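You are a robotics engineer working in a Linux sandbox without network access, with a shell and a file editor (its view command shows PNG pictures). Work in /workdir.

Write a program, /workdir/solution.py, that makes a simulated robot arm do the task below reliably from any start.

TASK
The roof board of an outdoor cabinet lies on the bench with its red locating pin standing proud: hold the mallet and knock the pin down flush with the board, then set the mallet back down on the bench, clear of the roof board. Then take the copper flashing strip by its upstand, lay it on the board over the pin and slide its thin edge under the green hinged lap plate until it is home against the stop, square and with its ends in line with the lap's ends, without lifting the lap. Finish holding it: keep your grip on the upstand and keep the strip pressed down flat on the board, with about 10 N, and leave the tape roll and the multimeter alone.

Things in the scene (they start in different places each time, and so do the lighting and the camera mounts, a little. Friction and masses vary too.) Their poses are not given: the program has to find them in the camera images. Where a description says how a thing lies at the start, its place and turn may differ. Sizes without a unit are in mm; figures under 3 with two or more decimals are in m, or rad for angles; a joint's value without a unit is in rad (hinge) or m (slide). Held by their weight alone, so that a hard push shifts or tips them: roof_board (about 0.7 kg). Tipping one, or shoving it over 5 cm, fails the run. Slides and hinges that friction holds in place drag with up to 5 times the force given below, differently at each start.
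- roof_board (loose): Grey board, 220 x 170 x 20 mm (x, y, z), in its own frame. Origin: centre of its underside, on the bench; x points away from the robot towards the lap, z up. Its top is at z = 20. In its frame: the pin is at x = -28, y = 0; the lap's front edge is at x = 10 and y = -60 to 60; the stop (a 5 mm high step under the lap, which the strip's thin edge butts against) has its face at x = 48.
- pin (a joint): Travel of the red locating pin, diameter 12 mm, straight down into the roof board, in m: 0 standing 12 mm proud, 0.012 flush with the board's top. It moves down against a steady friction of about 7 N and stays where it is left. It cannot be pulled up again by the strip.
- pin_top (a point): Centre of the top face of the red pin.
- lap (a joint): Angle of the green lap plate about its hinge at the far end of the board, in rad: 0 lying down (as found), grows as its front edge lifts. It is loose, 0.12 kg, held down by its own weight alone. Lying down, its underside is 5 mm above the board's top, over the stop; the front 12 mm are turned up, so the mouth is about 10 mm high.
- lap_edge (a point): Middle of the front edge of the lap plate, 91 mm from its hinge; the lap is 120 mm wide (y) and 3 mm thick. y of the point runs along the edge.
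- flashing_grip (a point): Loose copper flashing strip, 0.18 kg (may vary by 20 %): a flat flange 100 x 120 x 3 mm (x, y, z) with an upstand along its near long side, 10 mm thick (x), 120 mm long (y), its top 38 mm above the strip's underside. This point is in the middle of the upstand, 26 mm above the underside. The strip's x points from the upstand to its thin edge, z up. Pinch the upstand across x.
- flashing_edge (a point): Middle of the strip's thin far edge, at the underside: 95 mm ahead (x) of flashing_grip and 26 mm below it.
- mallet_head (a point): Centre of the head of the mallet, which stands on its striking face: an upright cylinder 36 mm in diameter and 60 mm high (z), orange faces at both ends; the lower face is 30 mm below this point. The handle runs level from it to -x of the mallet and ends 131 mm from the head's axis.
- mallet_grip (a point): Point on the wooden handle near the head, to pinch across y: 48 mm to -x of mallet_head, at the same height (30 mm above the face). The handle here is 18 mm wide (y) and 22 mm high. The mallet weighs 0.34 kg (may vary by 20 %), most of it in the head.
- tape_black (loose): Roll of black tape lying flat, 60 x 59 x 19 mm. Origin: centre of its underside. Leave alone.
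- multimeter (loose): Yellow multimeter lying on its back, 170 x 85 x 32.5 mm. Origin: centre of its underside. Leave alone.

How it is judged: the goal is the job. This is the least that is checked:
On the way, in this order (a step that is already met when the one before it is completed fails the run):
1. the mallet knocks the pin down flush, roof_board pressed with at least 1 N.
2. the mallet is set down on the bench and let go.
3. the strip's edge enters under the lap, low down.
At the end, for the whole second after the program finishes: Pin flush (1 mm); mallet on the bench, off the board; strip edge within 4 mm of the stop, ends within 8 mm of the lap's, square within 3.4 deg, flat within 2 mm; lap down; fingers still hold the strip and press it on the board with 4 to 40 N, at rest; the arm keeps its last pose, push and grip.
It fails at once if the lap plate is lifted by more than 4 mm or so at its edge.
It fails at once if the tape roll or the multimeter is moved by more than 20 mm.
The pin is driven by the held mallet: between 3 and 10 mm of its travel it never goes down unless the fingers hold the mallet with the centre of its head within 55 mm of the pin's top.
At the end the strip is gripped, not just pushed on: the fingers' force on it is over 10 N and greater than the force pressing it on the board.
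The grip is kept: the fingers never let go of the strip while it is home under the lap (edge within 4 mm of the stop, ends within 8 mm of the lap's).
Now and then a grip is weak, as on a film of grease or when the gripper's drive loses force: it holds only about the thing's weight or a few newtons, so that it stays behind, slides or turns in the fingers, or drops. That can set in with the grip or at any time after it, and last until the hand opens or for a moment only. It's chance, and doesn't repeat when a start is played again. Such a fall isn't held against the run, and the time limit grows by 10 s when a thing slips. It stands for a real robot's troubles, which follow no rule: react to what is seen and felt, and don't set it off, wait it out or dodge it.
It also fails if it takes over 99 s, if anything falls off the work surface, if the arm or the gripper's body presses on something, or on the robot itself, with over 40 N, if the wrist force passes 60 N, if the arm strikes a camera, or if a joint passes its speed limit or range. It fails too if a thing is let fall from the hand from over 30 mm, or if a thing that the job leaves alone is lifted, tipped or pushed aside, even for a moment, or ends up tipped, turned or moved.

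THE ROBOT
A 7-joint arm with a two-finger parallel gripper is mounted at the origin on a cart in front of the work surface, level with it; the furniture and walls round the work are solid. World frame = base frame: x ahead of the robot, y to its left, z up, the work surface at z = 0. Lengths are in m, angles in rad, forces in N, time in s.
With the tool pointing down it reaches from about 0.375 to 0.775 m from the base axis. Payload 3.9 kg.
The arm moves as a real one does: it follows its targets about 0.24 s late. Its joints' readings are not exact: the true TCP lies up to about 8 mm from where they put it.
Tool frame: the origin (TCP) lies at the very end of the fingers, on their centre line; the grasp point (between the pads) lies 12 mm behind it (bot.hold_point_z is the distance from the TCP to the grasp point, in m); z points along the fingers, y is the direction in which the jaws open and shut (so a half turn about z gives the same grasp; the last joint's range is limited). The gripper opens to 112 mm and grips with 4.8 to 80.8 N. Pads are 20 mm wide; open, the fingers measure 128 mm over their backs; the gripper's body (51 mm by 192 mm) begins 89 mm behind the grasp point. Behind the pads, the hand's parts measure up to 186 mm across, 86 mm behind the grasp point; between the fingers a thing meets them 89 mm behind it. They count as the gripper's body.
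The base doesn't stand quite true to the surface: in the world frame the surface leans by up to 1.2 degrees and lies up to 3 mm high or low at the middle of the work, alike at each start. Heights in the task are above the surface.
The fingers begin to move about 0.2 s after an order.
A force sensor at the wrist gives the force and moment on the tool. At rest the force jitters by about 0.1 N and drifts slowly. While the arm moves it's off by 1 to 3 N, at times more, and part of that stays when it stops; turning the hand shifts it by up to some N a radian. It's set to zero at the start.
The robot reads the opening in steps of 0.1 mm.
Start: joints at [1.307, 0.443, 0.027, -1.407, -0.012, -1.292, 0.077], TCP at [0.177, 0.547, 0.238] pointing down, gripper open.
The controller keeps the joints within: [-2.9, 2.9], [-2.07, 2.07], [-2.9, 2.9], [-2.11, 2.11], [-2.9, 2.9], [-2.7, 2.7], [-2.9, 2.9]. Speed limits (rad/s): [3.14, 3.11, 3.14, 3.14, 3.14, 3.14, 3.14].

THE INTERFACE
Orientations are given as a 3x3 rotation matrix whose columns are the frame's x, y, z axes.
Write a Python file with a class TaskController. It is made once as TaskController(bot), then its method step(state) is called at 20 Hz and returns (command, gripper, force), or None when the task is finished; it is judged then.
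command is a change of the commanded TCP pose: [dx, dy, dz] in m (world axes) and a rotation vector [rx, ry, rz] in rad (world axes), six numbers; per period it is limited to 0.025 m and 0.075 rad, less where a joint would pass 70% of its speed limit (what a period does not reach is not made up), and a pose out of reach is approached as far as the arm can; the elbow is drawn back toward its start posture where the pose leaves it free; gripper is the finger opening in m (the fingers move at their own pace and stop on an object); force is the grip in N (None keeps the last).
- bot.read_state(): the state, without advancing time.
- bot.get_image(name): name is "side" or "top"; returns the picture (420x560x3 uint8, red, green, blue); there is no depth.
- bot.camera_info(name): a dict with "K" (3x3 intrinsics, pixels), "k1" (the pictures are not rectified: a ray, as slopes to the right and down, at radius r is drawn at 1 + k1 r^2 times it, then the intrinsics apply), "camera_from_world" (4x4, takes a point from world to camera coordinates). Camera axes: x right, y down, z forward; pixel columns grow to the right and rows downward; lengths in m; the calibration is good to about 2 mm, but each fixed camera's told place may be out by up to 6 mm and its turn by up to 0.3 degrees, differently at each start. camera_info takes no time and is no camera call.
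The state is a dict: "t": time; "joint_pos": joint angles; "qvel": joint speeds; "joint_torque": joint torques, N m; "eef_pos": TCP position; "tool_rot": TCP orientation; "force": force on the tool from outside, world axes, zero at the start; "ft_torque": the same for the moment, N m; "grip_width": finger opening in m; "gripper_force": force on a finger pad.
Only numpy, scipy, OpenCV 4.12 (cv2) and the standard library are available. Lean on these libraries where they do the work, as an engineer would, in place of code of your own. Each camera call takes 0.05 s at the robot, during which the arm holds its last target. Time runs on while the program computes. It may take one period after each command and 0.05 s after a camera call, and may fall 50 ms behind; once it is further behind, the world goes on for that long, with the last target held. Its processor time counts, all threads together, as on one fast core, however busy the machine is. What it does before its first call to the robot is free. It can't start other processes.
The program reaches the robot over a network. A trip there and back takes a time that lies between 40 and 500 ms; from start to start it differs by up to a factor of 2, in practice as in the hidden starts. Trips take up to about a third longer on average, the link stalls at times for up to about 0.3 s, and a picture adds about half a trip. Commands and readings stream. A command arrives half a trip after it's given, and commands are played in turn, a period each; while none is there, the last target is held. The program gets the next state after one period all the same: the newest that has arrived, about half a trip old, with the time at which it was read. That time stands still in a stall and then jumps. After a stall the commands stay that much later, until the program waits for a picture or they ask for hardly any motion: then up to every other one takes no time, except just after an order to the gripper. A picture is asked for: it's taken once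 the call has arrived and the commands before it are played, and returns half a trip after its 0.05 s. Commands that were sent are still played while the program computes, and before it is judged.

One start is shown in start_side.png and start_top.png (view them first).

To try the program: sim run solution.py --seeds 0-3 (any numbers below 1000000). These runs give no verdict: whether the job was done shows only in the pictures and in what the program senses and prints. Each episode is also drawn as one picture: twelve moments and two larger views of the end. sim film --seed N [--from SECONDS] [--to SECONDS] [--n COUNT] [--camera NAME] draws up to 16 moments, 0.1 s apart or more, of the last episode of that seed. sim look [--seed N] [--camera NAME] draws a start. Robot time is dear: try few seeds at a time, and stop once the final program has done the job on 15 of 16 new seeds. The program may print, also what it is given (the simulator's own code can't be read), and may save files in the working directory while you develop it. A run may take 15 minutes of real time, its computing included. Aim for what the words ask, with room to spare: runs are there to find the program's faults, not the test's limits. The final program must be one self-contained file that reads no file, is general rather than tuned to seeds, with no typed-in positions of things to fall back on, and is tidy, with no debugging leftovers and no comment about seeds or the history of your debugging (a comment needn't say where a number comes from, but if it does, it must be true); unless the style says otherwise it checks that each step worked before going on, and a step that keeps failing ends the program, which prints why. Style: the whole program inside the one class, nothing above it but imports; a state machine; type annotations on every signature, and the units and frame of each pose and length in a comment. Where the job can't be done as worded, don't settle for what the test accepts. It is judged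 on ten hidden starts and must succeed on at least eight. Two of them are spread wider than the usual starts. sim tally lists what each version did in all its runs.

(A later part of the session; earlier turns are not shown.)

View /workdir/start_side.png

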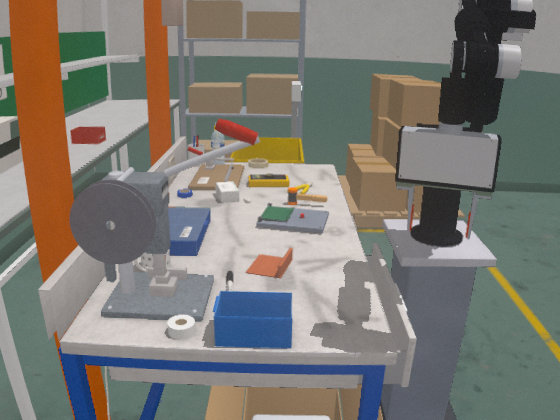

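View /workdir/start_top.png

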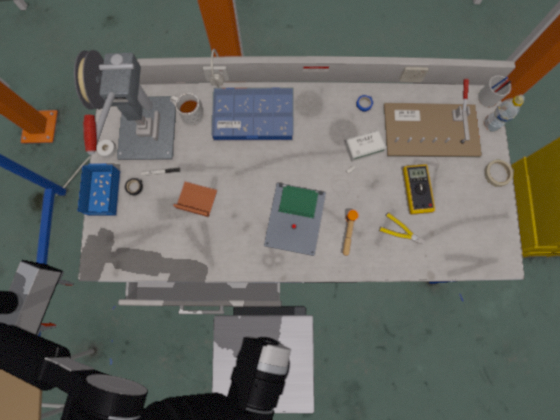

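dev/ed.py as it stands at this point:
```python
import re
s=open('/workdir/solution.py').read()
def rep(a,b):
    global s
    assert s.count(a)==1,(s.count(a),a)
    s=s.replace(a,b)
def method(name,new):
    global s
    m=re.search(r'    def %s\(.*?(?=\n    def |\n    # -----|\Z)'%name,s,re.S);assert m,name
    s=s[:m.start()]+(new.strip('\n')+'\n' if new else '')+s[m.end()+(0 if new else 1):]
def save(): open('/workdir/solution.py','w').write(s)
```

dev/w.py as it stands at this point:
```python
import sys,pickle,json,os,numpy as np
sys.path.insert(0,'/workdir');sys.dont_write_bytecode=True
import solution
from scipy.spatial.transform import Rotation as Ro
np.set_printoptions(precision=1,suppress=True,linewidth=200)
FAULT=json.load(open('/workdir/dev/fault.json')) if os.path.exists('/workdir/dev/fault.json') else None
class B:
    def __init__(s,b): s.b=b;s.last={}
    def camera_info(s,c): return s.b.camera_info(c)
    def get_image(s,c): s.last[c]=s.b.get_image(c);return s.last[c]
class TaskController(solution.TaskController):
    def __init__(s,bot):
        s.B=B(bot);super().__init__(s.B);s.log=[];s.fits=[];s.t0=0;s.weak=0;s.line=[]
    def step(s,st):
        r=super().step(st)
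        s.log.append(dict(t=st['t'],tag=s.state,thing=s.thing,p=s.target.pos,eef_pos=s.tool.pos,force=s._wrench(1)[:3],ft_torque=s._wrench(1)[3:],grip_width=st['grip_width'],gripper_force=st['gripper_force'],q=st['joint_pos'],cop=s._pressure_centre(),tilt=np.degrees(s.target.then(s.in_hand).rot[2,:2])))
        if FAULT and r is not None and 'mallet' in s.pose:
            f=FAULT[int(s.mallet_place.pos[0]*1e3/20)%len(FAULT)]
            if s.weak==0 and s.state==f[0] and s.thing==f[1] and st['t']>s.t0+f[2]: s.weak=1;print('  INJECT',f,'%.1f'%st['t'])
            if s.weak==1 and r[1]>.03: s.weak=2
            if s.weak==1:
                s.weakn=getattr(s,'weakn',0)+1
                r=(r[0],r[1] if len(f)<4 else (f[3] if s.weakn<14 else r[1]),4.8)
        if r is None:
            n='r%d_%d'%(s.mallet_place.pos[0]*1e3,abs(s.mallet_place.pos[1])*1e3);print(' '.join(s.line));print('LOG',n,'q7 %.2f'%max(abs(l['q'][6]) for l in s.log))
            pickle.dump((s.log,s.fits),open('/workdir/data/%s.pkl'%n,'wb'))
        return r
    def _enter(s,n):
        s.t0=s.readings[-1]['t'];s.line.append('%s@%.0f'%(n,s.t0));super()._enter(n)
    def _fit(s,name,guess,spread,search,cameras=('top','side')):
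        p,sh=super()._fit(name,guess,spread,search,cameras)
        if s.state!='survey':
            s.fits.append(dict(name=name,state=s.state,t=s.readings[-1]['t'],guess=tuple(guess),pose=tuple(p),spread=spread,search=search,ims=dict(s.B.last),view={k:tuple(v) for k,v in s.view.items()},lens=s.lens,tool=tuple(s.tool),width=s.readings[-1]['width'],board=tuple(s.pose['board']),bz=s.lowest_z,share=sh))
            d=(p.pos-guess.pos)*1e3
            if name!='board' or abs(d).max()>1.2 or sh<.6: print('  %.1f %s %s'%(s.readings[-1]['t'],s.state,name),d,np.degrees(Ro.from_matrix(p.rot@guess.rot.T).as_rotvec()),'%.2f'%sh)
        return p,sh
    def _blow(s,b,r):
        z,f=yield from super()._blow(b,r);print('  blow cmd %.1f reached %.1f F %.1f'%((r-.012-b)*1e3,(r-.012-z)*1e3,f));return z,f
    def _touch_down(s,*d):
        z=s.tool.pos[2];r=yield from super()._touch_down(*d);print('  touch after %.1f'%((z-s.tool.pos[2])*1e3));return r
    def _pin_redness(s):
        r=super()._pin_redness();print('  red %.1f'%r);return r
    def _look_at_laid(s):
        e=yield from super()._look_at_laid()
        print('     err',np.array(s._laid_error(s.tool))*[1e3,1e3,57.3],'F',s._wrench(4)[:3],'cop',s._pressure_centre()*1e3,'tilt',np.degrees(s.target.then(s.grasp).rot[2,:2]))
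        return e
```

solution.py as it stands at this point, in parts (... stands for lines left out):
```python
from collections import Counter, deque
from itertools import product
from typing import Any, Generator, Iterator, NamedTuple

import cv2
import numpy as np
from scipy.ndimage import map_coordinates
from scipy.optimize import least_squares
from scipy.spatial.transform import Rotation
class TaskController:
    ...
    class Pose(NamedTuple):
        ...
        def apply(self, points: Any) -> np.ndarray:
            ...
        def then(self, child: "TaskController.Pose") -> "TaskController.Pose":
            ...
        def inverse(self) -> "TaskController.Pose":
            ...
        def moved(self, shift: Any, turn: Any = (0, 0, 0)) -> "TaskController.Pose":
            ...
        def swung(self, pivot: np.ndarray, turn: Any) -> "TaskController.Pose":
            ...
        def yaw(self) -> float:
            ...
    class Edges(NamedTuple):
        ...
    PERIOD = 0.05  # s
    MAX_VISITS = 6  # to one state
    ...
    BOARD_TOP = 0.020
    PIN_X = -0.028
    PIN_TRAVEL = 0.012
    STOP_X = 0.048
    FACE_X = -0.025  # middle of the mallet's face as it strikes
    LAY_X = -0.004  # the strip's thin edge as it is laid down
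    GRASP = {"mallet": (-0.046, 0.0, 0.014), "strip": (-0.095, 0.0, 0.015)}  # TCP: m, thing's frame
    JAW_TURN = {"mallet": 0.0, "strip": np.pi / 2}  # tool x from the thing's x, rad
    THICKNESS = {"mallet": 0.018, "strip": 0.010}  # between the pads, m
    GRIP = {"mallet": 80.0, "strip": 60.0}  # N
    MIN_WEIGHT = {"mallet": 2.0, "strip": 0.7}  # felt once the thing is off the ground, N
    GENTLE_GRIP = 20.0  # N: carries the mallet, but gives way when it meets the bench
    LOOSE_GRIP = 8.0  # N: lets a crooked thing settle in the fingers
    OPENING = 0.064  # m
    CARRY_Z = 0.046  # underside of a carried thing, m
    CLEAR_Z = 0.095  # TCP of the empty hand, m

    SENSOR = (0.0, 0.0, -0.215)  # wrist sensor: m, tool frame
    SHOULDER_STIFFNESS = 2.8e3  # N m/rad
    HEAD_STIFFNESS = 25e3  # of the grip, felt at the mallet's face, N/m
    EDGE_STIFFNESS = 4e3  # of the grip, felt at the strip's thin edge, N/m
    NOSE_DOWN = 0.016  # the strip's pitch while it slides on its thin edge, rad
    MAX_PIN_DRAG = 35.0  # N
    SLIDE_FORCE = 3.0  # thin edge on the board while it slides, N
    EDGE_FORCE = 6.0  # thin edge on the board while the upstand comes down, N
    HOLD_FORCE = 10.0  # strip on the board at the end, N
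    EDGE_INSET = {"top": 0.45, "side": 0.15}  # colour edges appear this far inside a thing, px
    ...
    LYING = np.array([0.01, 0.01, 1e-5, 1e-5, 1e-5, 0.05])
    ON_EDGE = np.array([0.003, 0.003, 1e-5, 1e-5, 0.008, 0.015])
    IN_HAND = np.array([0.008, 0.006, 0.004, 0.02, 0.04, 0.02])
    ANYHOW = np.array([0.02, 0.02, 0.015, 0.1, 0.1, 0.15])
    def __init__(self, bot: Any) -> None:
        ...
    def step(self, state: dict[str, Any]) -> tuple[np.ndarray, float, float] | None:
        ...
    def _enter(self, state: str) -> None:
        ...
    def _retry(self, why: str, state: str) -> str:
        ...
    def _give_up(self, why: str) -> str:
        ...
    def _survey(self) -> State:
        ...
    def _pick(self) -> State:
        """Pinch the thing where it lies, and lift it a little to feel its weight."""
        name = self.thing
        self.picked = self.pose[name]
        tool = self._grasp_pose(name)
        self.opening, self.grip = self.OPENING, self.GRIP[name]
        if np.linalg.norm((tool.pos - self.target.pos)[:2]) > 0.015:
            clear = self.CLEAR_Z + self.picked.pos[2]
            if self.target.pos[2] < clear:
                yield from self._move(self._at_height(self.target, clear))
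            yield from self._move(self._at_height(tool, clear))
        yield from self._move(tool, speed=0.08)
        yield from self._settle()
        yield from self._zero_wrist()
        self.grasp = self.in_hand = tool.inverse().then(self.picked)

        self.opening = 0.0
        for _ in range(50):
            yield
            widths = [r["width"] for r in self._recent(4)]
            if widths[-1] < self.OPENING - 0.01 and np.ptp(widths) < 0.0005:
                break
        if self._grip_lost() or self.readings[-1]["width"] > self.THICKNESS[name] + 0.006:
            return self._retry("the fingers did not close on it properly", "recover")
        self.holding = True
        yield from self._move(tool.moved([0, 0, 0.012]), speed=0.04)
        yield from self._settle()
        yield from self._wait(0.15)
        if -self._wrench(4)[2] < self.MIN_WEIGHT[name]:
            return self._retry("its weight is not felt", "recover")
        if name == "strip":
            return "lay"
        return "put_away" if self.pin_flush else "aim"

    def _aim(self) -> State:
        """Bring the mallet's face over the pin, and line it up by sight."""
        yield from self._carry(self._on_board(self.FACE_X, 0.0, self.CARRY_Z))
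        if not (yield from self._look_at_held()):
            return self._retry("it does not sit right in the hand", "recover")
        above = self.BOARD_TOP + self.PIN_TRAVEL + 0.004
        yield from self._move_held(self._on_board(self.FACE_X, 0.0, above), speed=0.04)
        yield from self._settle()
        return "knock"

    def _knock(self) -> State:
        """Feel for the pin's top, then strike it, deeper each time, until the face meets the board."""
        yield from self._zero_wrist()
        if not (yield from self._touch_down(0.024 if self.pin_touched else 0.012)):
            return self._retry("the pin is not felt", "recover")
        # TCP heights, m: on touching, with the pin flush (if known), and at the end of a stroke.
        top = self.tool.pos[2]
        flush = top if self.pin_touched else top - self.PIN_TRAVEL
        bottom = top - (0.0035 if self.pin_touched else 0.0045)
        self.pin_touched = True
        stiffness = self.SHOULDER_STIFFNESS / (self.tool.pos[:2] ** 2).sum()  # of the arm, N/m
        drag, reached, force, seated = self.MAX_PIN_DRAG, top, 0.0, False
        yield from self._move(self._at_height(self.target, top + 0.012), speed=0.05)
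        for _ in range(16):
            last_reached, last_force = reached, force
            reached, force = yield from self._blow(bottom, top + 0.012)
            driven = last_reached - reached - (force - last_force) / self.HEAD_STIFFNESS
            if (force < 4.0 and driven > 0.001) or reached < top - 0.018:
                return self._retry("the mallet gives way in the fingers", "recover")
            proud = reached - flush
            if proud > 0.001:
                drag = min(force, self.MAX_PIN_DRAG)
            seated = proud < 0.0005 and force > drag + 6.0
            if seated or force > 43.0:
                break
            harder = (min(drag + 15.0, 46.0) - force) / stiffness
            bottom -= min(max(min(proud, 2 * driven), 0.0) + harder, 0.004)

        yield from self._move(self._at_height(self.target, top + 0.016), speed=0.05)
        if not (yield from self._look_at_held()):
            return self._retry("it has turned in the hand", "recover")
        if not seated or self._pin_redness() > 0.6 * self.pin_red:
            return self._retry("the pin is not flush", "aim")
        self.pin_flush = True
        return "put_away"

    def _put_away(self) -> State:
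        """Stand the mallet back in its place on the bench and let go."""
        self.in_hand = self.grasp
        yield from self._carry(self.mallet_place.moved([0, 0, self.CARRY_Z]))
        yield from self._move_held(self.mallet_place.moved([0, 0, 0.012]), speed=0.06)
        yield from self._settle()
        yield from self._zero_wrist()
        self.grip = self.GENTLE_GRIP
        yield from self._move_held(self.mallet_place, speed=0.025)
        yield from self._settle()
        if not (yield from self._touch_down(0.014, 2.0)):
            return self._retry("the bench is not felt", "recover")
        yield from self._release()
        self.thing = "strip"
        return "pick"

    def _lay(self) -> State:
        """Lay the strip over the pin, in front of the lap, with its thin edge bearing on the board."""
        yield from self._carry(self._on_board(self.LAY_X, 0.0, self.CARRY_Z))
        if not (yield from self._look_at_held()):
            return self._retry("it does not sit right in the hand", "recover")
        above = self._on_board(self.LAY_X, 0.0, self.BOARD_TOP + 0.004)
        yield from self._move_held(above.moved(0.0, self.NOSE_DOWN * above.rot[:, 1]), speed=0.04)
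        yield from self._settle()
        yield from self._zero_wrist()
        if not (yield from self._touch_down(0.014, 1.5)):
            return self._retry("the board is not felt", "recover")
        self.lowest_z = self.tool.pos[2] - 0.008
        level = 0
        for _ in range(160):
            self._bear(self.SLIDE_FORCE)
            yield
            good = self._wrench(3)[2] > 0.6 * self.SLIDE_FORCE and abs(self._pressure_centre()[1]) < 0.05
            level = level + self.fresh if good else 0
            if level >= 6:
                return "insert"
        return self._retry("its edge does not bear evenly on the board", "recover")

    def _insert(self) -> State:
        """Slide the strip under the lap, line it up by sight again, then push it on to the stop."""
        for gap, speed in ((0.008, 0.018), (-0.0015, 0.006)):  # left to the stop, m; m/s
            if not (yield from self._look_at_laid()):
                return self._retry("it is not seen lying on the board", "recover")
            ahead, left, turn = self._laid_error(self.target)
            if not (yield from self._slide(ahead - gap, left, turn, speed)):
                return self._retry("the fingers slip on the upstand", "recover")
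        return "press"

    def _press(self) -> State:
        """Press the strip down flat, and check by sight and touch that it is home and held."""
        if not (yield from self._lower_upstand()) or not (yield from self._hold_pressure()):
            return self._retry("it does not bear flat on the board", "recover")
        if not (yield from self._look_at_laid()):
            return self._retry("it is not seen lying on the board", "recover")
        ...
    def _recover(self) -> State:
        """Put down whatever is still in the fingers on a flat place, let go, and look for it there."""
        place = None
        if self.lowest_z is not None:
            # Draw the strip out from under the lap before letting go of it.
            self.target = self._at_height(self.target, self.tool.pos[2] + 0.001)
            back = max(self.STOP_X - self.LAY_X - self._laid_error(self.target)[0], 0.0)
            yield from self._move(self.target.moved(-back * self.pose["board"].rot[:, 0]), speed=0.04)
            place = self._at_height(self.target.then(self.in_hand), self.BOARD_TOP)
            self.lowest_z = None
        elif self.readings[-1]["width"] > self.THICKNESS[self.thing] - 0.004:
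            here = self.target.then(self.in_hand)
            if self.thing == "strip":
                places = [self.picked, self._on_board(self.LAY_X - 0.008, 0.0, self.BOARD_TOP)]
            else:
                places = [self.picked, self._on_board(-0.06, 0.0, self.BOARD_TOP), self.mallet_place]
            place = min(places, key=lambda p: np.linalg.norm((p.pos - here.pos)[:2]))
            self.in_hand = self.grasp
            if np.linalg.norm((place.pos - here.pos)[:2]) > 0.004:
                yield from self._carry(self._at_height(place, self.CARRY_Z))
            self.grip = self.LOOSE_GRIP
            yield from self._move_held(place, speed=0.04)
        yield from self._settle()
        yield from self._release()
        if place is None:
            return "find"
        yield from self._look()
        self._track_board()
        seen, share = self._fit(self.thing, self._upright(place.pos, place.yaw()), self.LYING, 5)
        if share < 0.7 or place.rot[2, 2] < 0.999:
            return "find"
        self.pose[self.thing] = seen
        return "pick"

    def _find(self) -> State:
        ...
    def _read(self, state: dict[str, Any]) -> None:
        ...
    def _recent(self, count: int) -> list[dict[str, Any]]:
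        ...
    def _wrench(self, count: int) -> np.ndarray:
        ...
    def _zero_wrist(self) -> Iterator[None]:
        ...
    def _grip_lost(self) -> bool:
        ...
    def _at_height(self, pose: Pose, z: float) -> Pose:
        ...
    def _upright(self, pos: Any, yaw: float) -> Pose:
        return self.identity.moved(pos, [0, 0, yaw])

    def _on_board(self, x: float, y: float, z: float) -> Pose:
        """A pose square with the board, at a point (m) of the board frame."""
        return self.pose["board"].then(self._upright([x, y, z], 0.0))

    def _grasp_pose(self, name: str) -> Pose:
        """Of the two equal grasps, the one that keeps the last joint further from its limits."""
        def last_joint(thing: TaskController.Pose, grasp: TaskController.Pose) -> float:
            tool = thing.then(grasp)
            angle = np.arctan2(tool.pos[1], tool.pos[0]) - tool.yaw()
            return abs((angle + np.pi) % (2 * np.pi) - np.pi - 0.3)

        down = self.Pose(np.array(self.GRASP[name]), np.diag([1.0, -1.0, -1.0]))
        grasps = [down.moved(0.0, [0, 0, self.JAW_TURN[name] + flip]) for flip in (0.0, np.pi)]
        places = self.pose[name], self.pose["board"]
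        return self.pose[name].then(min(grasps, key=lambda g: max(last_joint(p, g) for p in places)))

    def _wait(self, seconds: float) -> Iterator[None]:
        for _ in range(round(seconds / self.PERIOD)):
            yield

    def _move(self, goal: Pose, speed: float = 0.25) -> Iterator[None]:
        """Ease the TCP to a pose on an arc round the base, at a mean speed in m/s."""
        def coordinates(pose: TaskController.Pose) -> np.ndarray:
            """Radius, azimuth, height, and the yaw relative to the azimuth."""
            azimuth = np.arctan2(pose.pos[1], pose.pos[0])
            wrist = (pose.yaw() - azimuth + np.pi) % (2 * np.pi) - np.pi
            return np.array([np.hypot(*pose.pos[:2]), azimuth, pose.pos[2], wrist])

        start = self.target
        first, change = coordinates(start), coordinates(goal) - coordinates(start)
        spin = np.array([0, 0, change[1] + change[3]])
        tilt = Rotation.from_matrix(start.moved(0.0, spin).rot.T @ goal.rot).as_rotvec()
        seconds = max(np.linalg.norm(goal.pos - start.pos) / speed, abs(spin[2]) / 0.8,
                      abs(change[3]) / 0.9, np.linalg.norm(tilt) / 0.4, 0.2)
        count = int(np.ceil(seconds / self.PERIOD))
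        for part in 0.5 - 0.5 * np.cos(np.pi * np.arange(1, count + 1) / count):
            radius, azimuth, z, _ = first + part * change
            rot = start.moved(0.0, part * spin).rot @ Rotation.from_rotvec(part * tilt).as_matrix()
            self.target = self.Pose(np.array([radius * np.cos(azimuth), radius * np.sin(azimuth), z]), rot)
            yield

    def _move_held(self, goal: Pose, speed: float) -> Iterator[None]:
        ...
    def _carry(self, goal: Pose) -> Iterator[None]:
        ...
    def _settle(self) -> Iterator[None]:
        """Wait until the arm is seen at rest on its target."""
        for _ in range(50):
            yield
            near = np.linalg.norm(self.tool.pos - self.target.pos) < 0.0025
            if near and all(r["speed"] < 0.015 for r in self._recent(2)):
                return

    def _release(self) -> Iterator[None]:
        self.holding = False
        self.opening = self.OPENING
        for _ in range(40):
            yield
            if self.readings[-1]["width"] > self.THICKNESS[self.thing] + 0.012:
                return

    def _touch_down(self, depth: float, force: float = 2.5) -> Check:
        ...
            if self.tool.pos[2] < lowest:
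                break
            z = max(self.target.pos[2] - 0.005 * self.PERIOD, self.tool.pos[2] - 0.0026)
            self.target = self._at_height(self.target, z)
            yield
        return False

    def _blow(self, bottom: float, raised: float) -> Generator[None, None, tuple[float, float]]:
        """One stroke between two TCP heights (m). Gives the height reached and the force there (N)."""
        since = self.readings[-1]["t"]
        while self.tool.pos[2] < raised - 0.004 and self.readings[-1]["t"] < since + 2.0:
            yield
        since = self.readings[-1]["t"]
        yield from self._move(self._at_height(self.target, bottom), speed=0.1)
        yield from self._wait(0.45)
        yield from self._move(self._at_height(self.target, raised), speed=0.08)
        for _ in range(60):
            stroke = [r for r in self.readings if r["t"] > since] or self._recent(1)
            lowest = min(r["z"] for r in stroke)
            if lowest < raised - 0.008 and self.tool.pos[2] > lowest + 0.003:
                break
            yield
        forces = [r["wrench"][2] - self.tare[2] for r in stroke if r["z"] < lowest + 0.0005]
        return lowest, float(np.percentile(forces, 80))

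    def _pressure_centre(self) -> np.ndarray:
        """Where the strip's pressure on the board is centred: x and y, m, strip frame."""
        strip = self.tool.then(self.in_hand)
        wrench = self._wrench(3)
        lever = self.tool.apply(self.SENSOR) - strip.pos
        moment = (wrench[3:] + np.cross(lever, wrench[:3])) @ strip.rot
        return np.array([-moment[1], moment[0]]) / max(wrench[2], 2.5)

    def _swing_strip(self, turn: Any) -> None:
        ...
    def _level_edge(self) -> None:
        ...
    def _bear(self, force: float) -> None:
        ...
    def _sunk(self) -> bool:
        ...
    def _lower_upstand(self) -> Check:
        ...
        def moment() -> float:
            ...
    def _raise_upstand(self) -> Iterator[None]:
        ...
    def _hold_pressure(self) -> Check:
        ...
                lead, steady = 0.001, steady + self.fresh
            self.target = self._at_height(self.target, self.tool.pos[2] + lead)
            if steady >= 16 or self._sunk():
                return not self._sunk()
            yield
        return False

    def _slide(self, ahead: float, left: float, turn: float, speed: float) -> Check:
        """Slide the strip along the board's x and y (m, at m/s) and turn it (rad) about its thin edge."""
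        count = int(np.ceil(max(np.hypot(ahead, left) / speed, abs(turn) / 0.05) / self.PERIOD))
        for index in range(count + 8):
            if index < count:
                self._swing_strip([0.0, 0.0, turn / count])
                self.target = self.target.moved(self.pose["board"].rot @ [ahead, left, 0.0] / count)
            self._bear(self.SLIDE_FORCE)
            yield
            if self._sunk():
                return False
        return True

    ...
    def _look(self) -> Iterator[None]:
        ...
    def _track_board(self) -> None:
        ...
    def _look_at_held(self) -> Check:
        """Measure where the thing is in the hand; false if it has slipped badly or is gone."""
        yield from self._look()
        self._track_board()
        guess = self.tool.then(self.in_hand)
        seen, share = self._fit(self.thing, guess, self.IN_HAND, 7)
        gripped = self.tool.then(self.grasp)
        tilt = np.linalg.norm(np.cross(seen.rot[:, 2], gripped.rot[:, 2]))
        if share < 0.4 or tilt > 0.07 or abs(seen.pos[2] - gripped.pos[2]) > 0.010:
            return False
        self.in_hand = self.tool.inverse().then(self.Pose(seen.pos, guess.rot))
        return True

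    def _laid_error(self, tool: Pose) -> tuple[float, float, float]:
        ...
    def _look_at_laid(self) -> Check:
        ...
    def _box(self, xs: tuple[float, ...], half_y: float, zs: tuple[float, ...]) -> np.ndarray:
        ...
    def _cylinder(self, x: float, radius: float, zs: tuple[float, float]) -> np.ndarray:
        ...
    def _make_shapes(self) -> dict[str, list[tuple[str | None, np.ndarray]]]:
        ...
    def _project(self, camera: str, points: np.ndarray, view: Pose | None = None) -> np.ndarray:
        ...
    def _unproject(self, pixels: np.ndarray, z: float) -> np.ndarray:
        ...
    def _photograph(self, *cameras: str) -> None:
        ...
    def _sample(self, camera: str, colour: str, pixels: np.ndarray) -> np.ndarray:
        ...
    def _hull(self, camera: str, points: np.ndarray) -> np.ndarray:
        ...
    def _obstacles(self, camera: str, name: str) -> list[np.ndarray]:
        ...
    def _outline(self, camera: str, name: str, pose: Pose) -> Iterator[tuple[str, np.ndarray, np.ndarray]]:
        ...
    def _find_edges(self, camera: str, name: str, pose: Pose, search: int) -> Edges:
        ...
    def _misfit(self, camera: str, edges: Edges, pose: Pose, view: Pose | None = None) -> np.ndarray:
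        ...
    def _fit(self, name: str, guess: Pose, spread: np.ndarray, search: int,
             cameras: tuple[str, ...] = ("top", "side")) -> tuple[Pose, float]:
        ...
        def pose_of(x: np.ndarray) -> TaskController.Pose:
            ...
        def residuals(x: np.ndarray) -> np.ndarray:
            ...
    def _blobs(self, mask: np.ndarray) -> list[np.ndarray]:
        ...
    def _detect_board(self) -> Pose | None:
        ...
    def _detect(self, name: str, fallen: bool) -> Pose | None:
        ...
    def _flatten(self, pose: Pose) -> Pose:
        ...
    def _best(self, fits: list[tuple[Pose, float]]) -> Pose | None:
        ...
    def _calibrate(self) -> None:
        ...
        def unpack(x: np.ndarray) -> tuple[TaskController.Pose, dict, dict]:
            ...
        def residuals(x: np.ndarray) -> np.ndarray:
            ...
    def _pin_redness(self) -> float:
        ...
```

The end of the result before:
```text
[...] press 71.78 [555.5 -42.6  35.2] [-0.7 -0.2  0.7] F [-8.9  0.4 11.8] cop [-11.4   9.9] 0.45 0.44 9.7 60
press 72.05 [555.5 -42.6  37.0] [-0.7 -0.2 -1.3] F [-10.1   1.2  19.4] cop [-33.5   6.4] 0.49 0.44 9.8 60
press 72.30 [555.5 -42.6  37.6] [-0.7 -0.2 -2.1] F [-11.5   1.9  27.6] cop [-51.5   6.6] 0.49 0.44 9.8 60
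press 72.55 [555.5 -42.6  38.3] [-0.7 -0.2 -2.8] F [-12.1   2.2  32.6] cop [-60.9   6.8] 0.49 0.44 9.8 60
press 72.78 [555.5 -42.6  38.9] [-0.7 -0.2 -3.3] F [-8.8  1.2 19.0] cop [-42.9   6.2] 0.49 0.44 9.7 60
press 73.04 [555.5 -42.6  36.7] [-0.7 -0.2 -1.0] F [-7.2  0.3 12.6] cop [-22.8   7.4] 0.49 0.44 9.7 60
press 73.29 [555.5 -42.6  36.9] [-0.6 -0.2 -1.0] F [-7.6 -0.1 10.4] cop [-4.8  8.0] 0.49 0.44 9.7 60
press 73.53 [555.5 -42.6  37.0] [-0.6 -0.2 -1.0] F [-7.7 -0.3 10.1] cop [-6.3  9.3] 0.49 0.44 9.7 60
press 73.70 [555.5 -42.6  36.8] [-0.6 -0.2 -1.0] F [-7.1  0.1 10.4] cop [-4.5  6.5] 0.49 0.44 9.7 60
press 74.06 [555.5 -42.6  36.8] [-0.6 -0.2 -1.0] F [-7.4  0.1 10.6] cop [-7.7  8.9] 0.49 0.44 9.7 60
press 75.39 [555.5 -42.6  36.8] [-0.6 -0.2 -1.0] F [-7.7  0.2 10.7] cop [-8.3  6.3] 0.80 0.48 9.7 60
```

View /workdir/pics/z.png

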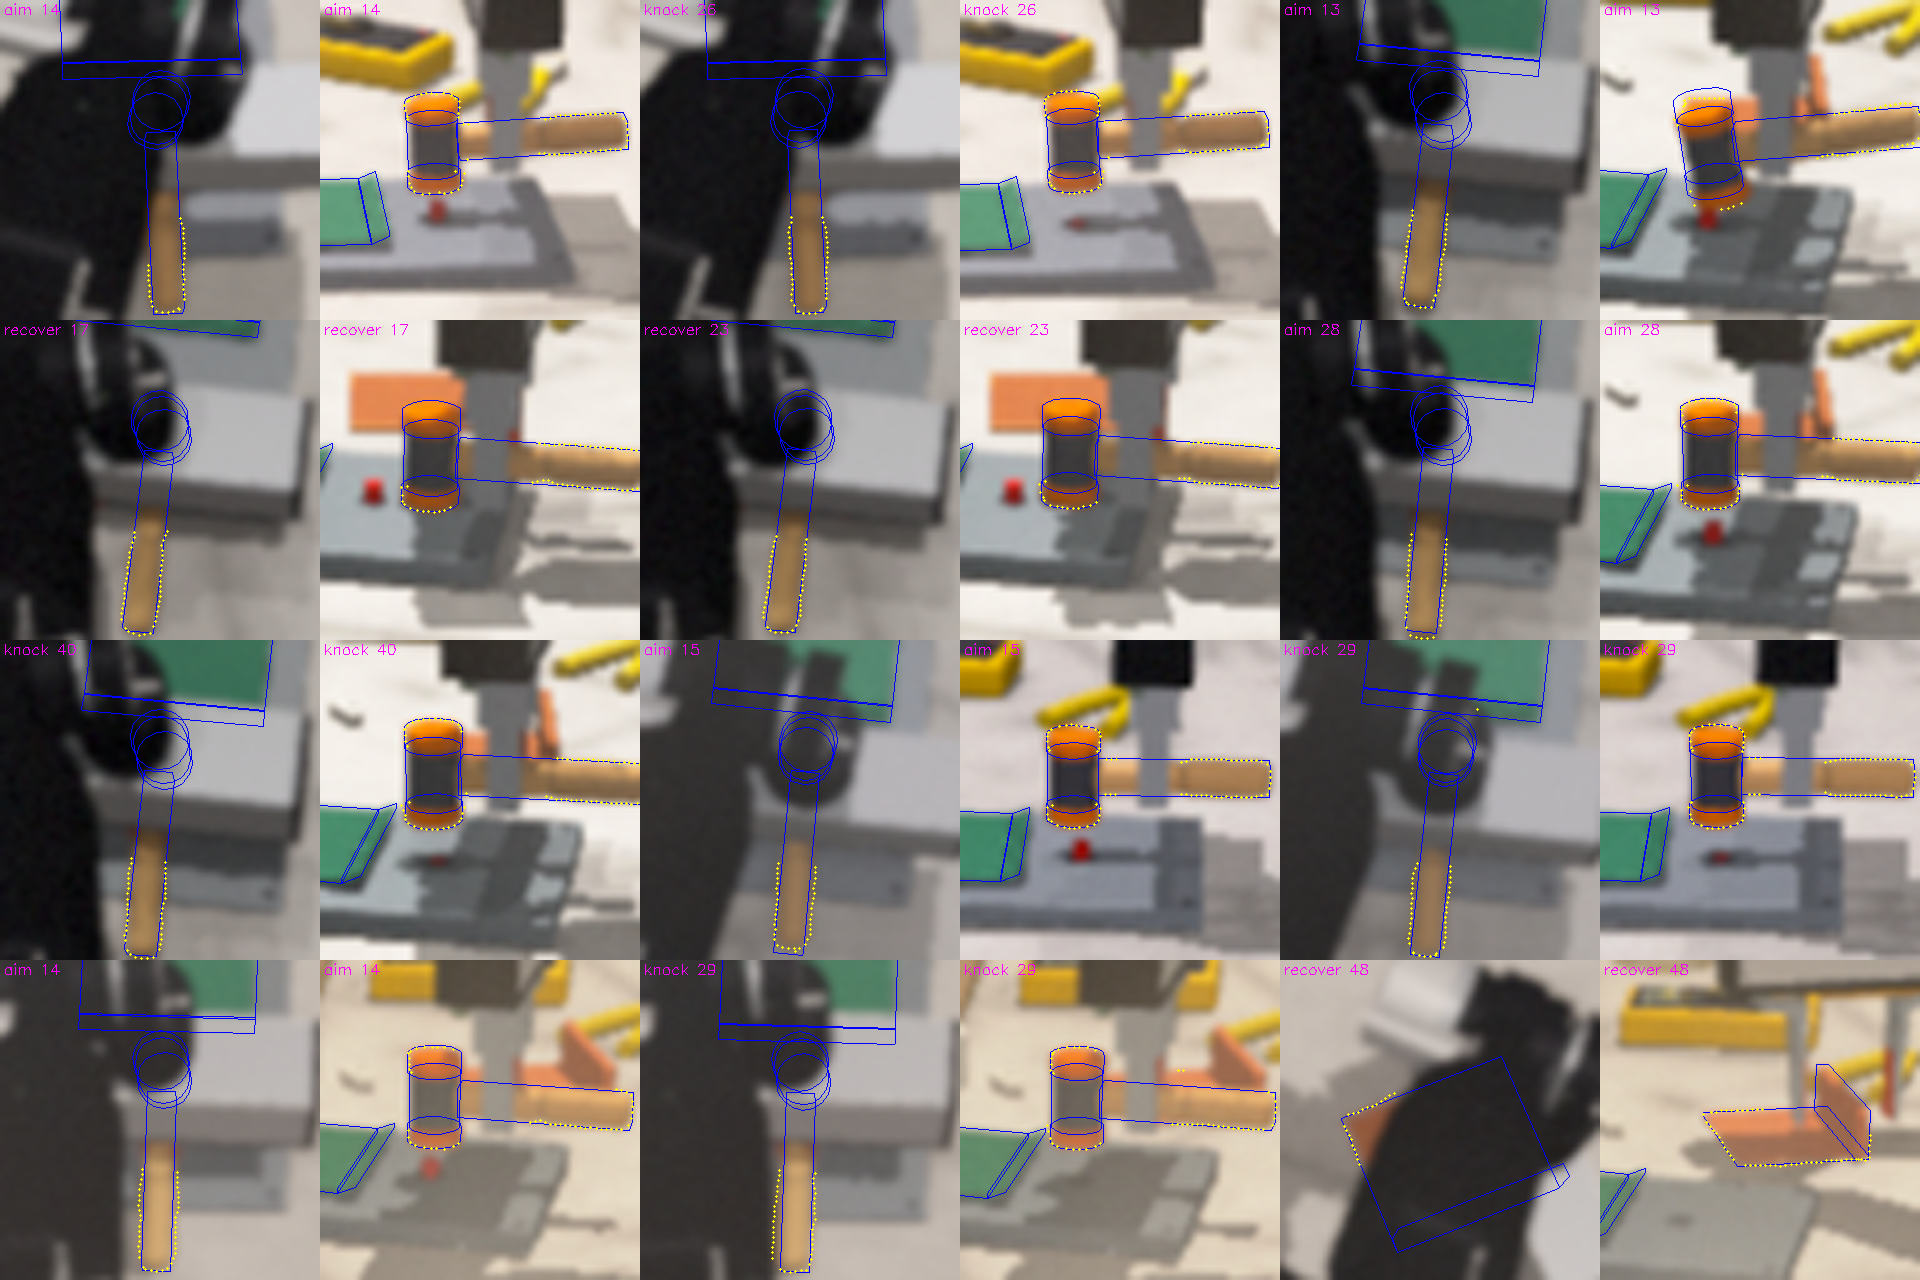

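```bash
cd /workdir; python3 - <<'E'
import sys;sys.path.insert(0,'dev')
from ed import *
rep('''    CARRY_Z = 0.046  # underside of a carried thing, m
''','''    CARRY_Z = 0.046  # underside of a thing carried over the pin or the lap, m
    SKIM_Z = 0.030  # the mallet's face elsewhere, m: too low for a slipping head to swing under
''')
rep('''    LAY_X =''','''    WAYPOINT = (-0.055, 0.055)  # x and |y| of a free spot where the mallet comes and goes
    LAY_X =''')
method('_aim','''
    def _aim(self) -> State:
        """Bring the mallet's face over the pin, and line it up by sight."""
        if self.target.then(self.in_hand).pos[2] < self.BOARD_TOP:
            yield from self._carry(self._waypoint(self.SKIM_Z))
        yield from self._carry(self._on_board(self.FACE_X, 0.0, self.CARRY_Z))
        if not (yield from self._look_at_held()):
            return self._retry("it does not sit right in the hand", "recover")
        above = self._on_board(self.FACE_X, 0.0, self.BOARD_TOP + self.PIN_TRAVEL + 0.003)
        # A little head-down, as much as the grip gives under a blow.
        yield from self._move_held(above.moved(0.0, 0.012 * above.rot[:, 1]), speed=0.04)
        yield from self._settle()
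        return "knock"
''')
rep('''            seated = proud < 0.0005 and force > drag + 6.0
            if seated or force > 43.0:
                break
            harder = (min(drag + 15.0, 46.0) - force) / stiffness
            bottom -= min(max(min(proud, 2 * driven), 0.0) + harder, 0.004)
''','''            give = force / self.HEAD_STIFFNESS if force < 38.0 else 0.0
            seated = proud + give < 0.0005 and force > drag + 6.0
            if seated or force > 43.0:
                break
            harder = (min(max(drag + 16.0, force + 8.0), 46.0) - force) / stiffness
            bottom -= min(max(min(proud, 2 * driven), 0.0) + harder, 0.0055)
''')
rep('''        yield from self._move(self._at_height(self.target, top + 0.012), speed=0.05)
''','''        yield from self._move(self._at_height(self.target, top + 0.012), speed=0.05)
        for _ in range(40):
            if self.tool.pos[2] < top + 0.005:
                yield
''')
method('_blow','''
    def _blow(self, bottom: float, raised: float) -> Generator[None, None, tuple[float, float]]:
        """One stroke between two TCP heights (m). Gives the height reached and the force there (N)."""
        yield from self._move(self._at_height(self.target, bottom), speed=0.1)
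        yield from self._wait(0.2)
        since = self.readings[-1]["t"]
        yield from self._wait(0.25)
        yield from self._move(self._at_height(self.target, raised), speed=0.08)
        for _ in range(60):
            stroke = [r for r in self.readings if r["t"] >= since]
            heights = np.array([r["z"] for r in stroke])
            stroke, heights = stroke[self._crest(heights):], heights[self._crest(heights):]
            yield
''')
method('_blow','''
    def _blow(self, bottom: float, raised: float) -> Generator[None, None, tuple[float, float]]:
        """One stroke between two TCP heights (m). Gives the height reached and the force there (N)."""
        stroke: list[dict[str, Any]] = []  # the readings since the hand was seen raised

        def record() -> None:
            if self.fresh and (stroke or self.tool.pos[2] > raised - 0.006):
                stroke.append(self.readings[-1])

        for _ in chain(self._move(self._at_height(self.target, bottom), speed=0.1), self._wait(0.45),
                       self._move(self._at_height(self.target, raised), speed=0.08)):
            yield
            record()
        for _ in range(60):
            lowest = min((r["z"] for r in stroke), default=raised)
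            if lowest < raised - 0.009 and self.tool.pos[2] > lowest + 0.002:
                break
            yield
            record()
        forces = [r["wrench"][2] - self.tare[2] for r in stroke if r["z"] < lowest + 0.0005]
        return lowest, float(np.percentile(forces or [0.0], 80))
''')
rep('''        for _ in range(40):
            if self.tool.pos[2] < top + 0.005:
                yield
''','''        yield from self._wait(0.4)
''')
rep("import product","import chain, product")
rep('''        yield from self._carry(self.mallet_place.moved([0, 0, self.CARRY_Z]))
''','''        if self.target.then(self.in_hand).pos[2] > self.BOARD_TOP:
            yield from self._carry(self._waypoint(self.SKIM_Z + 0.003))
        yield from self._carry(self.mallet_place.moved([0, 0, self.SKIM_Z]))
''')
rep("self.BOARD_TOP + 0.004)\n        yield from self._move_held(above.moved(0.0, self.NOSE","self.BOARD_TOP + 0.003)\n        yield from self._move_held(above.moved(0.0, self.NOSE")
method('_insert','''
    def _insert(self) -> State:
        """Slide the strip under the lap, line it up by sight, then push it on to the stop."""
        if not (yield from self._slide(0.008, speed=0.018)):
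            return self._retry("the fingers slip on the upstand", "recover")
        if not (yield from self._look_at_laid()):
            return self._retry("it is not seen lying on the board", "recover")
        if not (yield from self._slide(-0.0018, speed=0.006)):
            return self._retry("the fingers slip on the upstand", "recover")
        return "press"
''')
rep('''    def _slide(self, ahead: float, left: float, turn: float, speed: float) -> Check:
        """Slide the strip along the board's x and y (m, at m/s) and turn it (rad) about its thin edge."""
''','''    def _slide(self, gap: float, speed: float) -> Check:
        """Slide the strip (m/s) into line with the lap, its thin edge a gap (m) short of the stop."""
        ahead, left, turn = self._laid_error(self.target)
        ahead -= gap
''')
rep('''        self.lowest_z = self.tool.pos[2] - 0.008
''','''        self.lowest_z = self.tool.pos[2] - 0.008
        self.in_hand = self.tool.inverse().then(self._at_height(self.tool.then(self.in_hand), self.BOARD_TOP))
''')
rep('''            if self.thing == "strip":
                places = [self.picked, self._on_board(self.LAY_X - 0.008, 0.0, self.BOARD_TOP)]
            else:
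                places = [self.picked, self._on_board(-0.06, 0.0, self.BOARD_TOP), self.mallet_place]
            place = min(places, key=lambda p: np.linalg.norm((p.pos - here.pos)[:2]))
            self.in_hand = self.grasp
            if np.linalg.norm((place.pos - here.pos)[:2]) > 0.004:
                yield from self._carry(self._at_height(place, self.CARRY_Z))
''','''            if self.thing == "strip":
                places = [self.picked, self._on_board(self.LAY_X - 0.008, 0.0, self.BOARD_TOP)]
            else:
                places = [self.picked, self._waypoint(self.BOARD_TOP), self.mallet_place]
            place = min(places, key=lambda p: self._apart(p, here))
            self.in_hand = self.grasp
            if self._apart(place, here) > 0.004:
                skim = self.thing == "mallet" and self._apart(here, self._on_board(self.PIN_X, 0, 0)) > 0.04
                yield from self._carry(self._at_height(place, self.SKIM_Z if skim else self.CARRY_Z))
''')
rep("if np.linalg.norm((tool.pos - self.target.pos)[:2]) > 0.015:","if self._apart(tool, self.target) > 0.015 or tool.rot[:, 1] @ self.target.rot[:, 1] < 0.97:")
rep('''    def _grasp_pose(''','''    def _waypoint(self, z: float) -> Pose:
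        """Over the free spot of the board on the mallet's side, at a height in m."""
        side = np.sign(self.pose["board"].inverse().apply(self.mallet_place.pos)[1])
        return self._on_board(self.WAYPOINT[0], side * self.WAYPOINT[1], z)

    def _apart(self, first: Pose, second: Pose) -> float:
        """Level distance, m."""
        return float(np.linalg.norm((first.pos - second.pos)[:2]))

    def _grasp_pose(''')
rep("speed: float = 0.25","speed: float = 0.29")
rep('r["speed"] < 0.015','r["speed"] < 0.022')
rep('''        self.in_hand = self.tool.inverse().then(self.Pose(seen.pos, guess.rot))
''','''        placed = self.Pose(seen.pos, guess.rot)
        if self.thing == "mallet":  # the pads fix all its turns but the one about the pinch
            pinch = self.tool.rot[:, 1]
            placed = placed.moved(0.0, pinch * (pinch @ Rotation.from_matrix(seen.rot @ guess.rot.T).as_rotvec()))
        self.in_hand = self.tool.inverse().then(placed)
''')
save()
w=open('dev/w.py').read()
w=w.replace("f=FAULT[int(s.mallet_place.pos[0]*1e3/20)%len(FAULT)]","f=min(FAULT,key=lambda f:abs(f[0]-s.mallet_place.pos[0]*1e3)+abs(f[1]-abs(s.mallet_place.pos[1])*1e3))[2:]")
open('dev/w.py','w').write(w)
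E
cat > dev/fault.json <<'E'
[[474,151,"aim","mallet",0.7],[417,287,"aim","mallet",1.2,0.0195],[468,195,"knock","mallet",5.0],[508,188,"put_away","mallet",1.2,0.0195],
[410,308,"lay","strip",1.7,0.012],[502,362,"press","strip",3.0],[576,292,"lay","strip",2.3,0.012],[469,395,"aim","mallet",2.0,0.0195]]
E
sim run dev/w.py --seeds 0-7 | grep -v "drawn\|printed\|  red \|touch after"
```

```text
seed 0: stopped at 43.46 s: the force at the wrist passed 60 N (43.46 s, 0.41 s of it while the program computed)
  peaks (forces smoothed over 0.04 s; joint_speed as a share of its limit): {'wrist_N': 65.44, 'joint_speed': 0.33}
      INJECT ['aim', 'mallet', 0.7] 9.8
    10.2 s, aim (mallet): the fingers lost their hold; next: recover
      15.1 recover board [ 3.3 -7.9  0. ] [ 0.  -0.   1.2] 0.47
      15.1 recover mallet [-0.1  2.1  0. ] [-0.  -0.   4.8] 0.00
      17.9 find board [ 3.5 -8.   0. ] [ 0.  -0.   1.2] 0.46
      17.9 find mallet [ -0.6  -1.6 -10.1] [-2.2 -0.2 -1.6] 0.99
      17.9 find mallet [ -0.3   2.6 -10.4] [-0.9  0.2 -2. ] 0.53
      17.9 find mallet [-0.1  1.1 -0. ] [-0.  -0.  -0.4] 0.99
      27.3 aim board [ 3.  -6.6  0. ] [ 0.  -0.   0.5] 0.47
      27.3 aim mallet [-2.4 -2.6 -4.3] [0.2 3.2 0.2] 0.85
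    33.6 s, knock (mallet): the pin is not felt; next: recover
      37.6 recover board [ 3.5 -8.1  0. ] [ 0.  -0.   1.2] 0.50
      37.6 recover mallet [ -7.9 -13.8   0. ] [ 0.  -0.   1.8] 0.05
      40.4 find board [ 3.5 -8.   0. ] [ 0.  -0.   1.2] 0.53
      40.4 find mallet [  3.2  21.  -24.2] [ -0.8   1.5 -21.6] 0.54
      40.4 find mallet [  1.5 -21.9 -29. ] [ -8.1   7.7 -16. ] 0.35
      40.4 find mallet [  2.9  10.5 -21.1] [17.   4.3 -0.3] 0.69
      40.4 find mallet [-24.9  -2.3 -29. ] [13.4  3.6 -0.8] 0.59
seed 1: stopped at 15.77 s: the force at the wrist passed 60 N (15.77 s, 0.3 s of it while the program computed)
  peaks (forces smoothed over 0.04 s; joint_speed as a share of its limit): {'wrist_N': 64.65, 'joint_speed': 0.58}
      INJECT ['aim', 'mallet', 1.2, 0.0195] 7.4
    7.7 s, aim (mallet): the fingers lost their hold; next: recover
      10.9 recover mallet [ 1.3 -4.9  0. ] [-0.  -0.  -2.5] 0.25
      13.4 find mallet [ 5.2 -3.  15.7] [ -1.1 -19.    2.9] 0.98
      13.4 find mallet [ -0.8 -15.4  -2.3] [-7.   0.   6.2] 0.28
      13.4 find mallet [  6.7 -15.1   1.9] [-3.6  4.3  0. ] 0.00
      13.4 find mallet [-15.8  20.9 -16. ] [-1.  -4.3  5.2] 0.41
seed 2: ran (69.19 s, 0.21 s of it while the program computed)
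  peaks (forces smoothed over 0.04 s; joint_speed as a share of its limit): {'wrist_N': 41.39, 'joint_speed': 0.26}
      10.6 aim mallet [ 0.2  3.1 -0.4] [-0.7 -2.7 -1.1] 0.69
      blow cmd 4.5 reached 1.5 F 11.6
      blow cmd 8.0 reached 4.5 F 11.9
      INJECT ['knock', 'mallet', 5.0] 16.6
    17.0 s, knock (mallet): the fingers lost their hold; next: recover
      20.9 recover mallet [-0.6 -1.1  0. ] [ 0.   0.  -0.7] 0.99
      25.1 aim mallet [-2.2  1.5  0.3] [-0.3  3.   0. ] 0.70
      blow cmd 3.5 reached 0.7 F 11.7
      blow cmd 6.6 reached 3.1 F 11.7
      blow cmd 9.8 reached 6.5 F 11.8
      blow cmd 12.9 reached 8.1 F 30.6
      blow cmd 14.3 reached 8.4 F 42.7
      36.8 knock mallet [ 2.4 -3.2 -2.3] [-0.7 -3.7 -0.5] 0.75
      50.7 lay strip [ 4.9 -8.8 -2.5] [ 0.5 -0.4 -0.2] 0.96
      60.4 insert strip [-0.9  3.6 -0. ] [-0.  -0.1 -0.6] 1.00
         err [ 8.2 -3.6  0.6] F [-0.1  0.1  0.4] cop [10.2  4.9] tilt [-0.9 -0. ]
      67.5 press strip [ 0.2 -0.1 -0. ] [-0.  -0.3 -0.2] 1.00
         err [-0.7 -0.9  0.1] F [-6.1  2.8 10.5] cop [-21.3   5.9] tilt [-0.3  0. ]
    Done: -0.7 mm from the stop, -0.9 mm off line, 0.1 deg off square, pressed with 12.4 N.
    pick@1 aim@8 knock@12 recover@17 pick@21 aim@23 knock@26 put_away@37 pick@42 lay@48 insert@56 press@63 done@68
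    LOG r468_195 q7 1.82
seed 3: ran (74.52 s, 0.23 s of it while the program computed)
  peaks (forces smoothed over 0.04 s; joint_speed as a share of its limit): {'wrist_N': 35.87, 'joint_speed': 0.27}
      13.7 aim board [ 0.6 -1.3  0. ] [ 0.  -0.   0.3] 0.93
      13.7 aim mallet [-9.4 -8.2  0.6] [0.8 2.1 0.7] 0.98
      blow cmd 4.5 reached 1.7 F 11.6
      blow cmd 8.3 reached 5.2 F 11.8
      blow cmd 13.8 reached 10.7 F 11.9
      blow cmd 16.4 reached 12.8 F 25.9
      25.2 knock mallet [ 0.6 -3.4 -0.9] [ 0.7 -0.1  0.4] 0.98
      INJECT ['put_away', 'mallet', 1.2, 0.0195] 26.4
    26.9 s, put_away (mallet): the fingers lost their hold; next: recover
      31.8 recover mallet [-2.5 -9.  -0. ] [-0.  -0.  -1.2] 0.93
    34.2 s, pick (mallet): the fingers did not close on it properly; next: recover
      36.7 recover mallet [ -3.7 -10.2  -0. ] [-0.  -0.  -1.2] 0.95
      55.5 lay strip [-2.7 -4.4 -2.8] [-0.6 -0.1 -0.1] 0.96
      63.9 insert strip [-0.3  2.1 -0. ] [-0.  -0.3 -0.1] 0.94
         err [ 7.9 -3.5 -0.2] F [-1.  -0.   4.2] cop [-3.1  1.8] tilt [-0.9  0. ]
      72.7 press strip [ 0.3  0.4 -0. ] [-0.  -0.3  0.2] 1.00
         err [-0.6 -0.9 -0.3] F [-7.2  2.7  9.1] cop [-8.2  5.1] tilt [-0.1  0. ]
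    Done: -0.6 mm from the stop, -0.9 mm off line, -0.3 deg off square, pressed with 9.3 N.
    pick@1 aim@9 knock@15 put_away@25 recover@27 pick@32 recover@34 pick@37 put_away@40 pick@44 lay@52 insert@60 press@66 done@73
    LOG r508_188 q7 1.36
seed 4: ran (78.6 s, 0.2 s of it while the program computed)
  peaks (forces smoothed over 0.04 s; joint_speed as a share of its limit): {'wrist_N': 23.16, 'joint_speed': 0.23}
    5.9 s, pick (mallet): the fingers lost their hold; next: recover
      8.3 recover mallet [ 3.4 -2.3  0. ] [ 0.  -0.  -0.1] 0.88
      15.5 aim mallet [-3.6 -1.1 -1.4] [-0.3  1.   0.1] 0.90
      blow cmd 4.5 reached 1.4 F 12.1
      blow cmd 7.9 reached 4.5 F 11.7
      blow cmd 13.4 reached 10.2 F 11.9
      blow cmd 16.8 reached 12.9 F 21.3
      27.2 knock mallet [-0.4 -3.8 -1.9] [-0.3  0.1  0.2] 0.93
      INJECT ['lay', 'strip', 1.7, 0.012] 44.0
    44.6 s, lay (strip): the fingers lost their hold; next: recover
      48.4 recover strip [ 20.8 -29.9  -0. ] [-0.  -0.  -0.2] 0.78
    52.1 s, pick (strip): the fingers lost their hold; next: recover
      54.4 recover strip [-4.1  1.2 -0. ] [-0.  -0.  -0.6] 1.00
      59.5 lay strip [-2.1 -4.5 -3.1] [-0.2 -0.1  0.4] 0.99
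      67.7 insert strip [-1.8  3.4 -0. ] [-0.  -0.  -0.6] 1.00
         err [10.  -3.5  0.7] F [-0.2 -0.1  0.1] cop [ 7.1 11. ] tilt [-0.9  0. ]
      76.9 press strip [-0.1  0.5 -0. ] [-0.  -0.2  0. ] 1.00
         err [-1.4 -1.   0. ] F [-6.9  3.2  8.8] cop [-5.2  4.4] tilt [-0.3  0. ]
    Done: -1.4 mm from the stop, -1.0 mm off line, 0.0 deg off square, pressed with 8.9 N.
    pick@1 recover@6 pick@8 aim@11 knock@18 put_away@27 pick@33 lay@42 recover@45 pick@48 recover@52 pick@54 lay@58 insert@64 press@70 done@77
    LOG r410_308 q7 1.83
seed 5: stopped at 99.01 s: out of time (99.01 s, 0.23 s of it while the program computed)
  peaks (forces smoothed over 0.04 s; joint_speed as a share of its limit): {'wrist_N': 22.68, 'joint_speed': 0.36}
      15.9 aim mallet [ 9.1 -6.1 -1. ] [ 0.1 -0.9 -0.3] 0.96
      blow cmd 4.5 reached 0.7 F 6.6
      blow cmd 6.8 reached 2.3 F 12.0
      blow cmd 10.8 reached 5.9 F 11.8
      blow cmd 16.3 reached 11.6 F 11.9
      blow cmd 18.0 reached 13.5 F 11.7
      blow cmd 19.3 reached 14.4 F 20.2
      37.6 knock mallet [1.2 2.4 0.4] [-0.5  0.3 -0.6] 0.96
      61.4 lay strip [-5.3 -7.7 -4.2] [ 0.4  0.4 -0.4] 1.00
      83.5 insert strip [ 0.2 -1.2 -0. ] [ 0.  0. -0.] 1.00
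         err [11.8 -9.9 -0.2] F [0.  0.1 0.1] cop [-1.3  6.4] tilt [-0.9 -0.4]
      INJECT ['press', 'strip', 3.0] 88.5
    88.8 s, press (strip): the fingers lost their hold; next: recover
      94.3 recover strip [-3.6 10.8 -0. ] [-0.  -0.  -0.7] 1.00
seed 6: stopped at 57.80 s: the force at the wrist passed 60 N (57.8 s, 0.2 s of it while the program computed)
  peaks (forces smoothed over 0.04 s; joint_speed as a share of its limit): {'wrist_N': 67.45, 'joint_speed': 0.41}
      16.1 aim mallet [  2.6 -13.1  -3.4] [ 0.9 -0.9  0.7] 1.00
      blow cmd 4.5 reached 1.2 F 11.6
      blow cmd 7.0 reached 3.3 F 11.6
      blow cmd 12.1 reached 8.6 F 11.9
      blow cmd 16.5 reached 13.0 F 15.6
      blow cmd 17.2 reached 13.6 F 22.3
      33.3 knock mallet [0.5 6.7 2.2] [-0.4  0.6 -0.8] 0.99
      INJECT ['lay', 'strip', 2.3, 0.012] 56.2
    56.8 s, lay (strip): the fingers lost their hold; next: recover
seed 7: ran (105.83 s, 0.22 s of it while the program computed)
  peaks (forces smoothed over 0.04 s; joint_speed as a share of its limit): {'wrist_N': 28.37, 'joint_speed': 0.3}
      INJECT ['aim', 'mallet', 2.0, 0.0195] 10.8
    11.3 s, aim (mallet): the fingers lost their hold; next: recover
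      16.6 recover mallet [-1.5 -9.5  0. ] [-0.  -0.  -0.7] 0.14
      19.6 find mallet [  3.9  -6.8 -14.9] [ -1.8 -11.8   0.5] 0.29
      19.6 find mallet [ 5.6 -4.2 15.4] [ -4.5 -18.2   2.7] 0.97
      27.9 aim mallet [-1.5 -5.  -0.7] [-0.3  1.1  0.3] 0.97
      blow cmd 4.5 reached 2.0 F 8.8
      blow cmd 9.3 reached 6.5 F 8.8
      blow cmd 14.8 reached 12.2 F 11.9
      blow cmd 16.0 reached 12.7 F 15.7
      40.8 knock mallet [-0.8 -1.4 -0. ] [-0.4 -0.4 -0.2] 0.96
      59.0 lay strip [ 2.1 -5.9 -2.5] [-0.1  0.2  0. ] 0.96
      67.1 insert strip [-0.4  2.7 -0. ] [-0.  -0.1 -0.1] 1.00
         err [ 8.2 -3.2  0.1] F [-0.1 -0.1  0. ] cop [20.7  6.8] tilt [-0.9  0. ]
    79.3 s, press (strip): it does not bear flat on the board; next: recover
      83.4 recover board [ 1.8  0.  -0. ] [ 0.   0.  -0.3] 0.94
      83.4 recover strip [ 0.   0.6 -0. ] [ 0.  -0.  -0.3] 1.00
      88.5 lay strip [ 1.5 -1.1 -1.5] [ 0.1 -0.  -0.7] 0.96
      96.2 insert strip [ 0.5  0.4 -0. ] [-0.  -0.1 -0.2] 1.00
         err [ 7.3 -0.8  0.1] F [-0.4  0.1 -0.4] cop [56.2  0.8] tilt [-0.9  0. ]
      104.1 press strip [ 0.4  0.7 -0. ] [-0.  -0.4  0.2] 1.00
         err [-1.5 -0.3 -0.4] F [-8.1  1.7 12.7] cop [-30.2   1.2] tilt [-0.3  0. ]
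    Done: -1.5 mm from the stop, -0.3 mm off line, -0.4 deg off square, pressed with 15.4 N.
    pick@1 aim@9 recover@11 find@17 pick@20 aim@25 knock@30 put_away@41 pick@47 lay@56 insert@63 press@69 recover@79 pick@83 lay@87 insert@92 press@98 done@104
    LOG r469_395 q7 1.82
8 run
```

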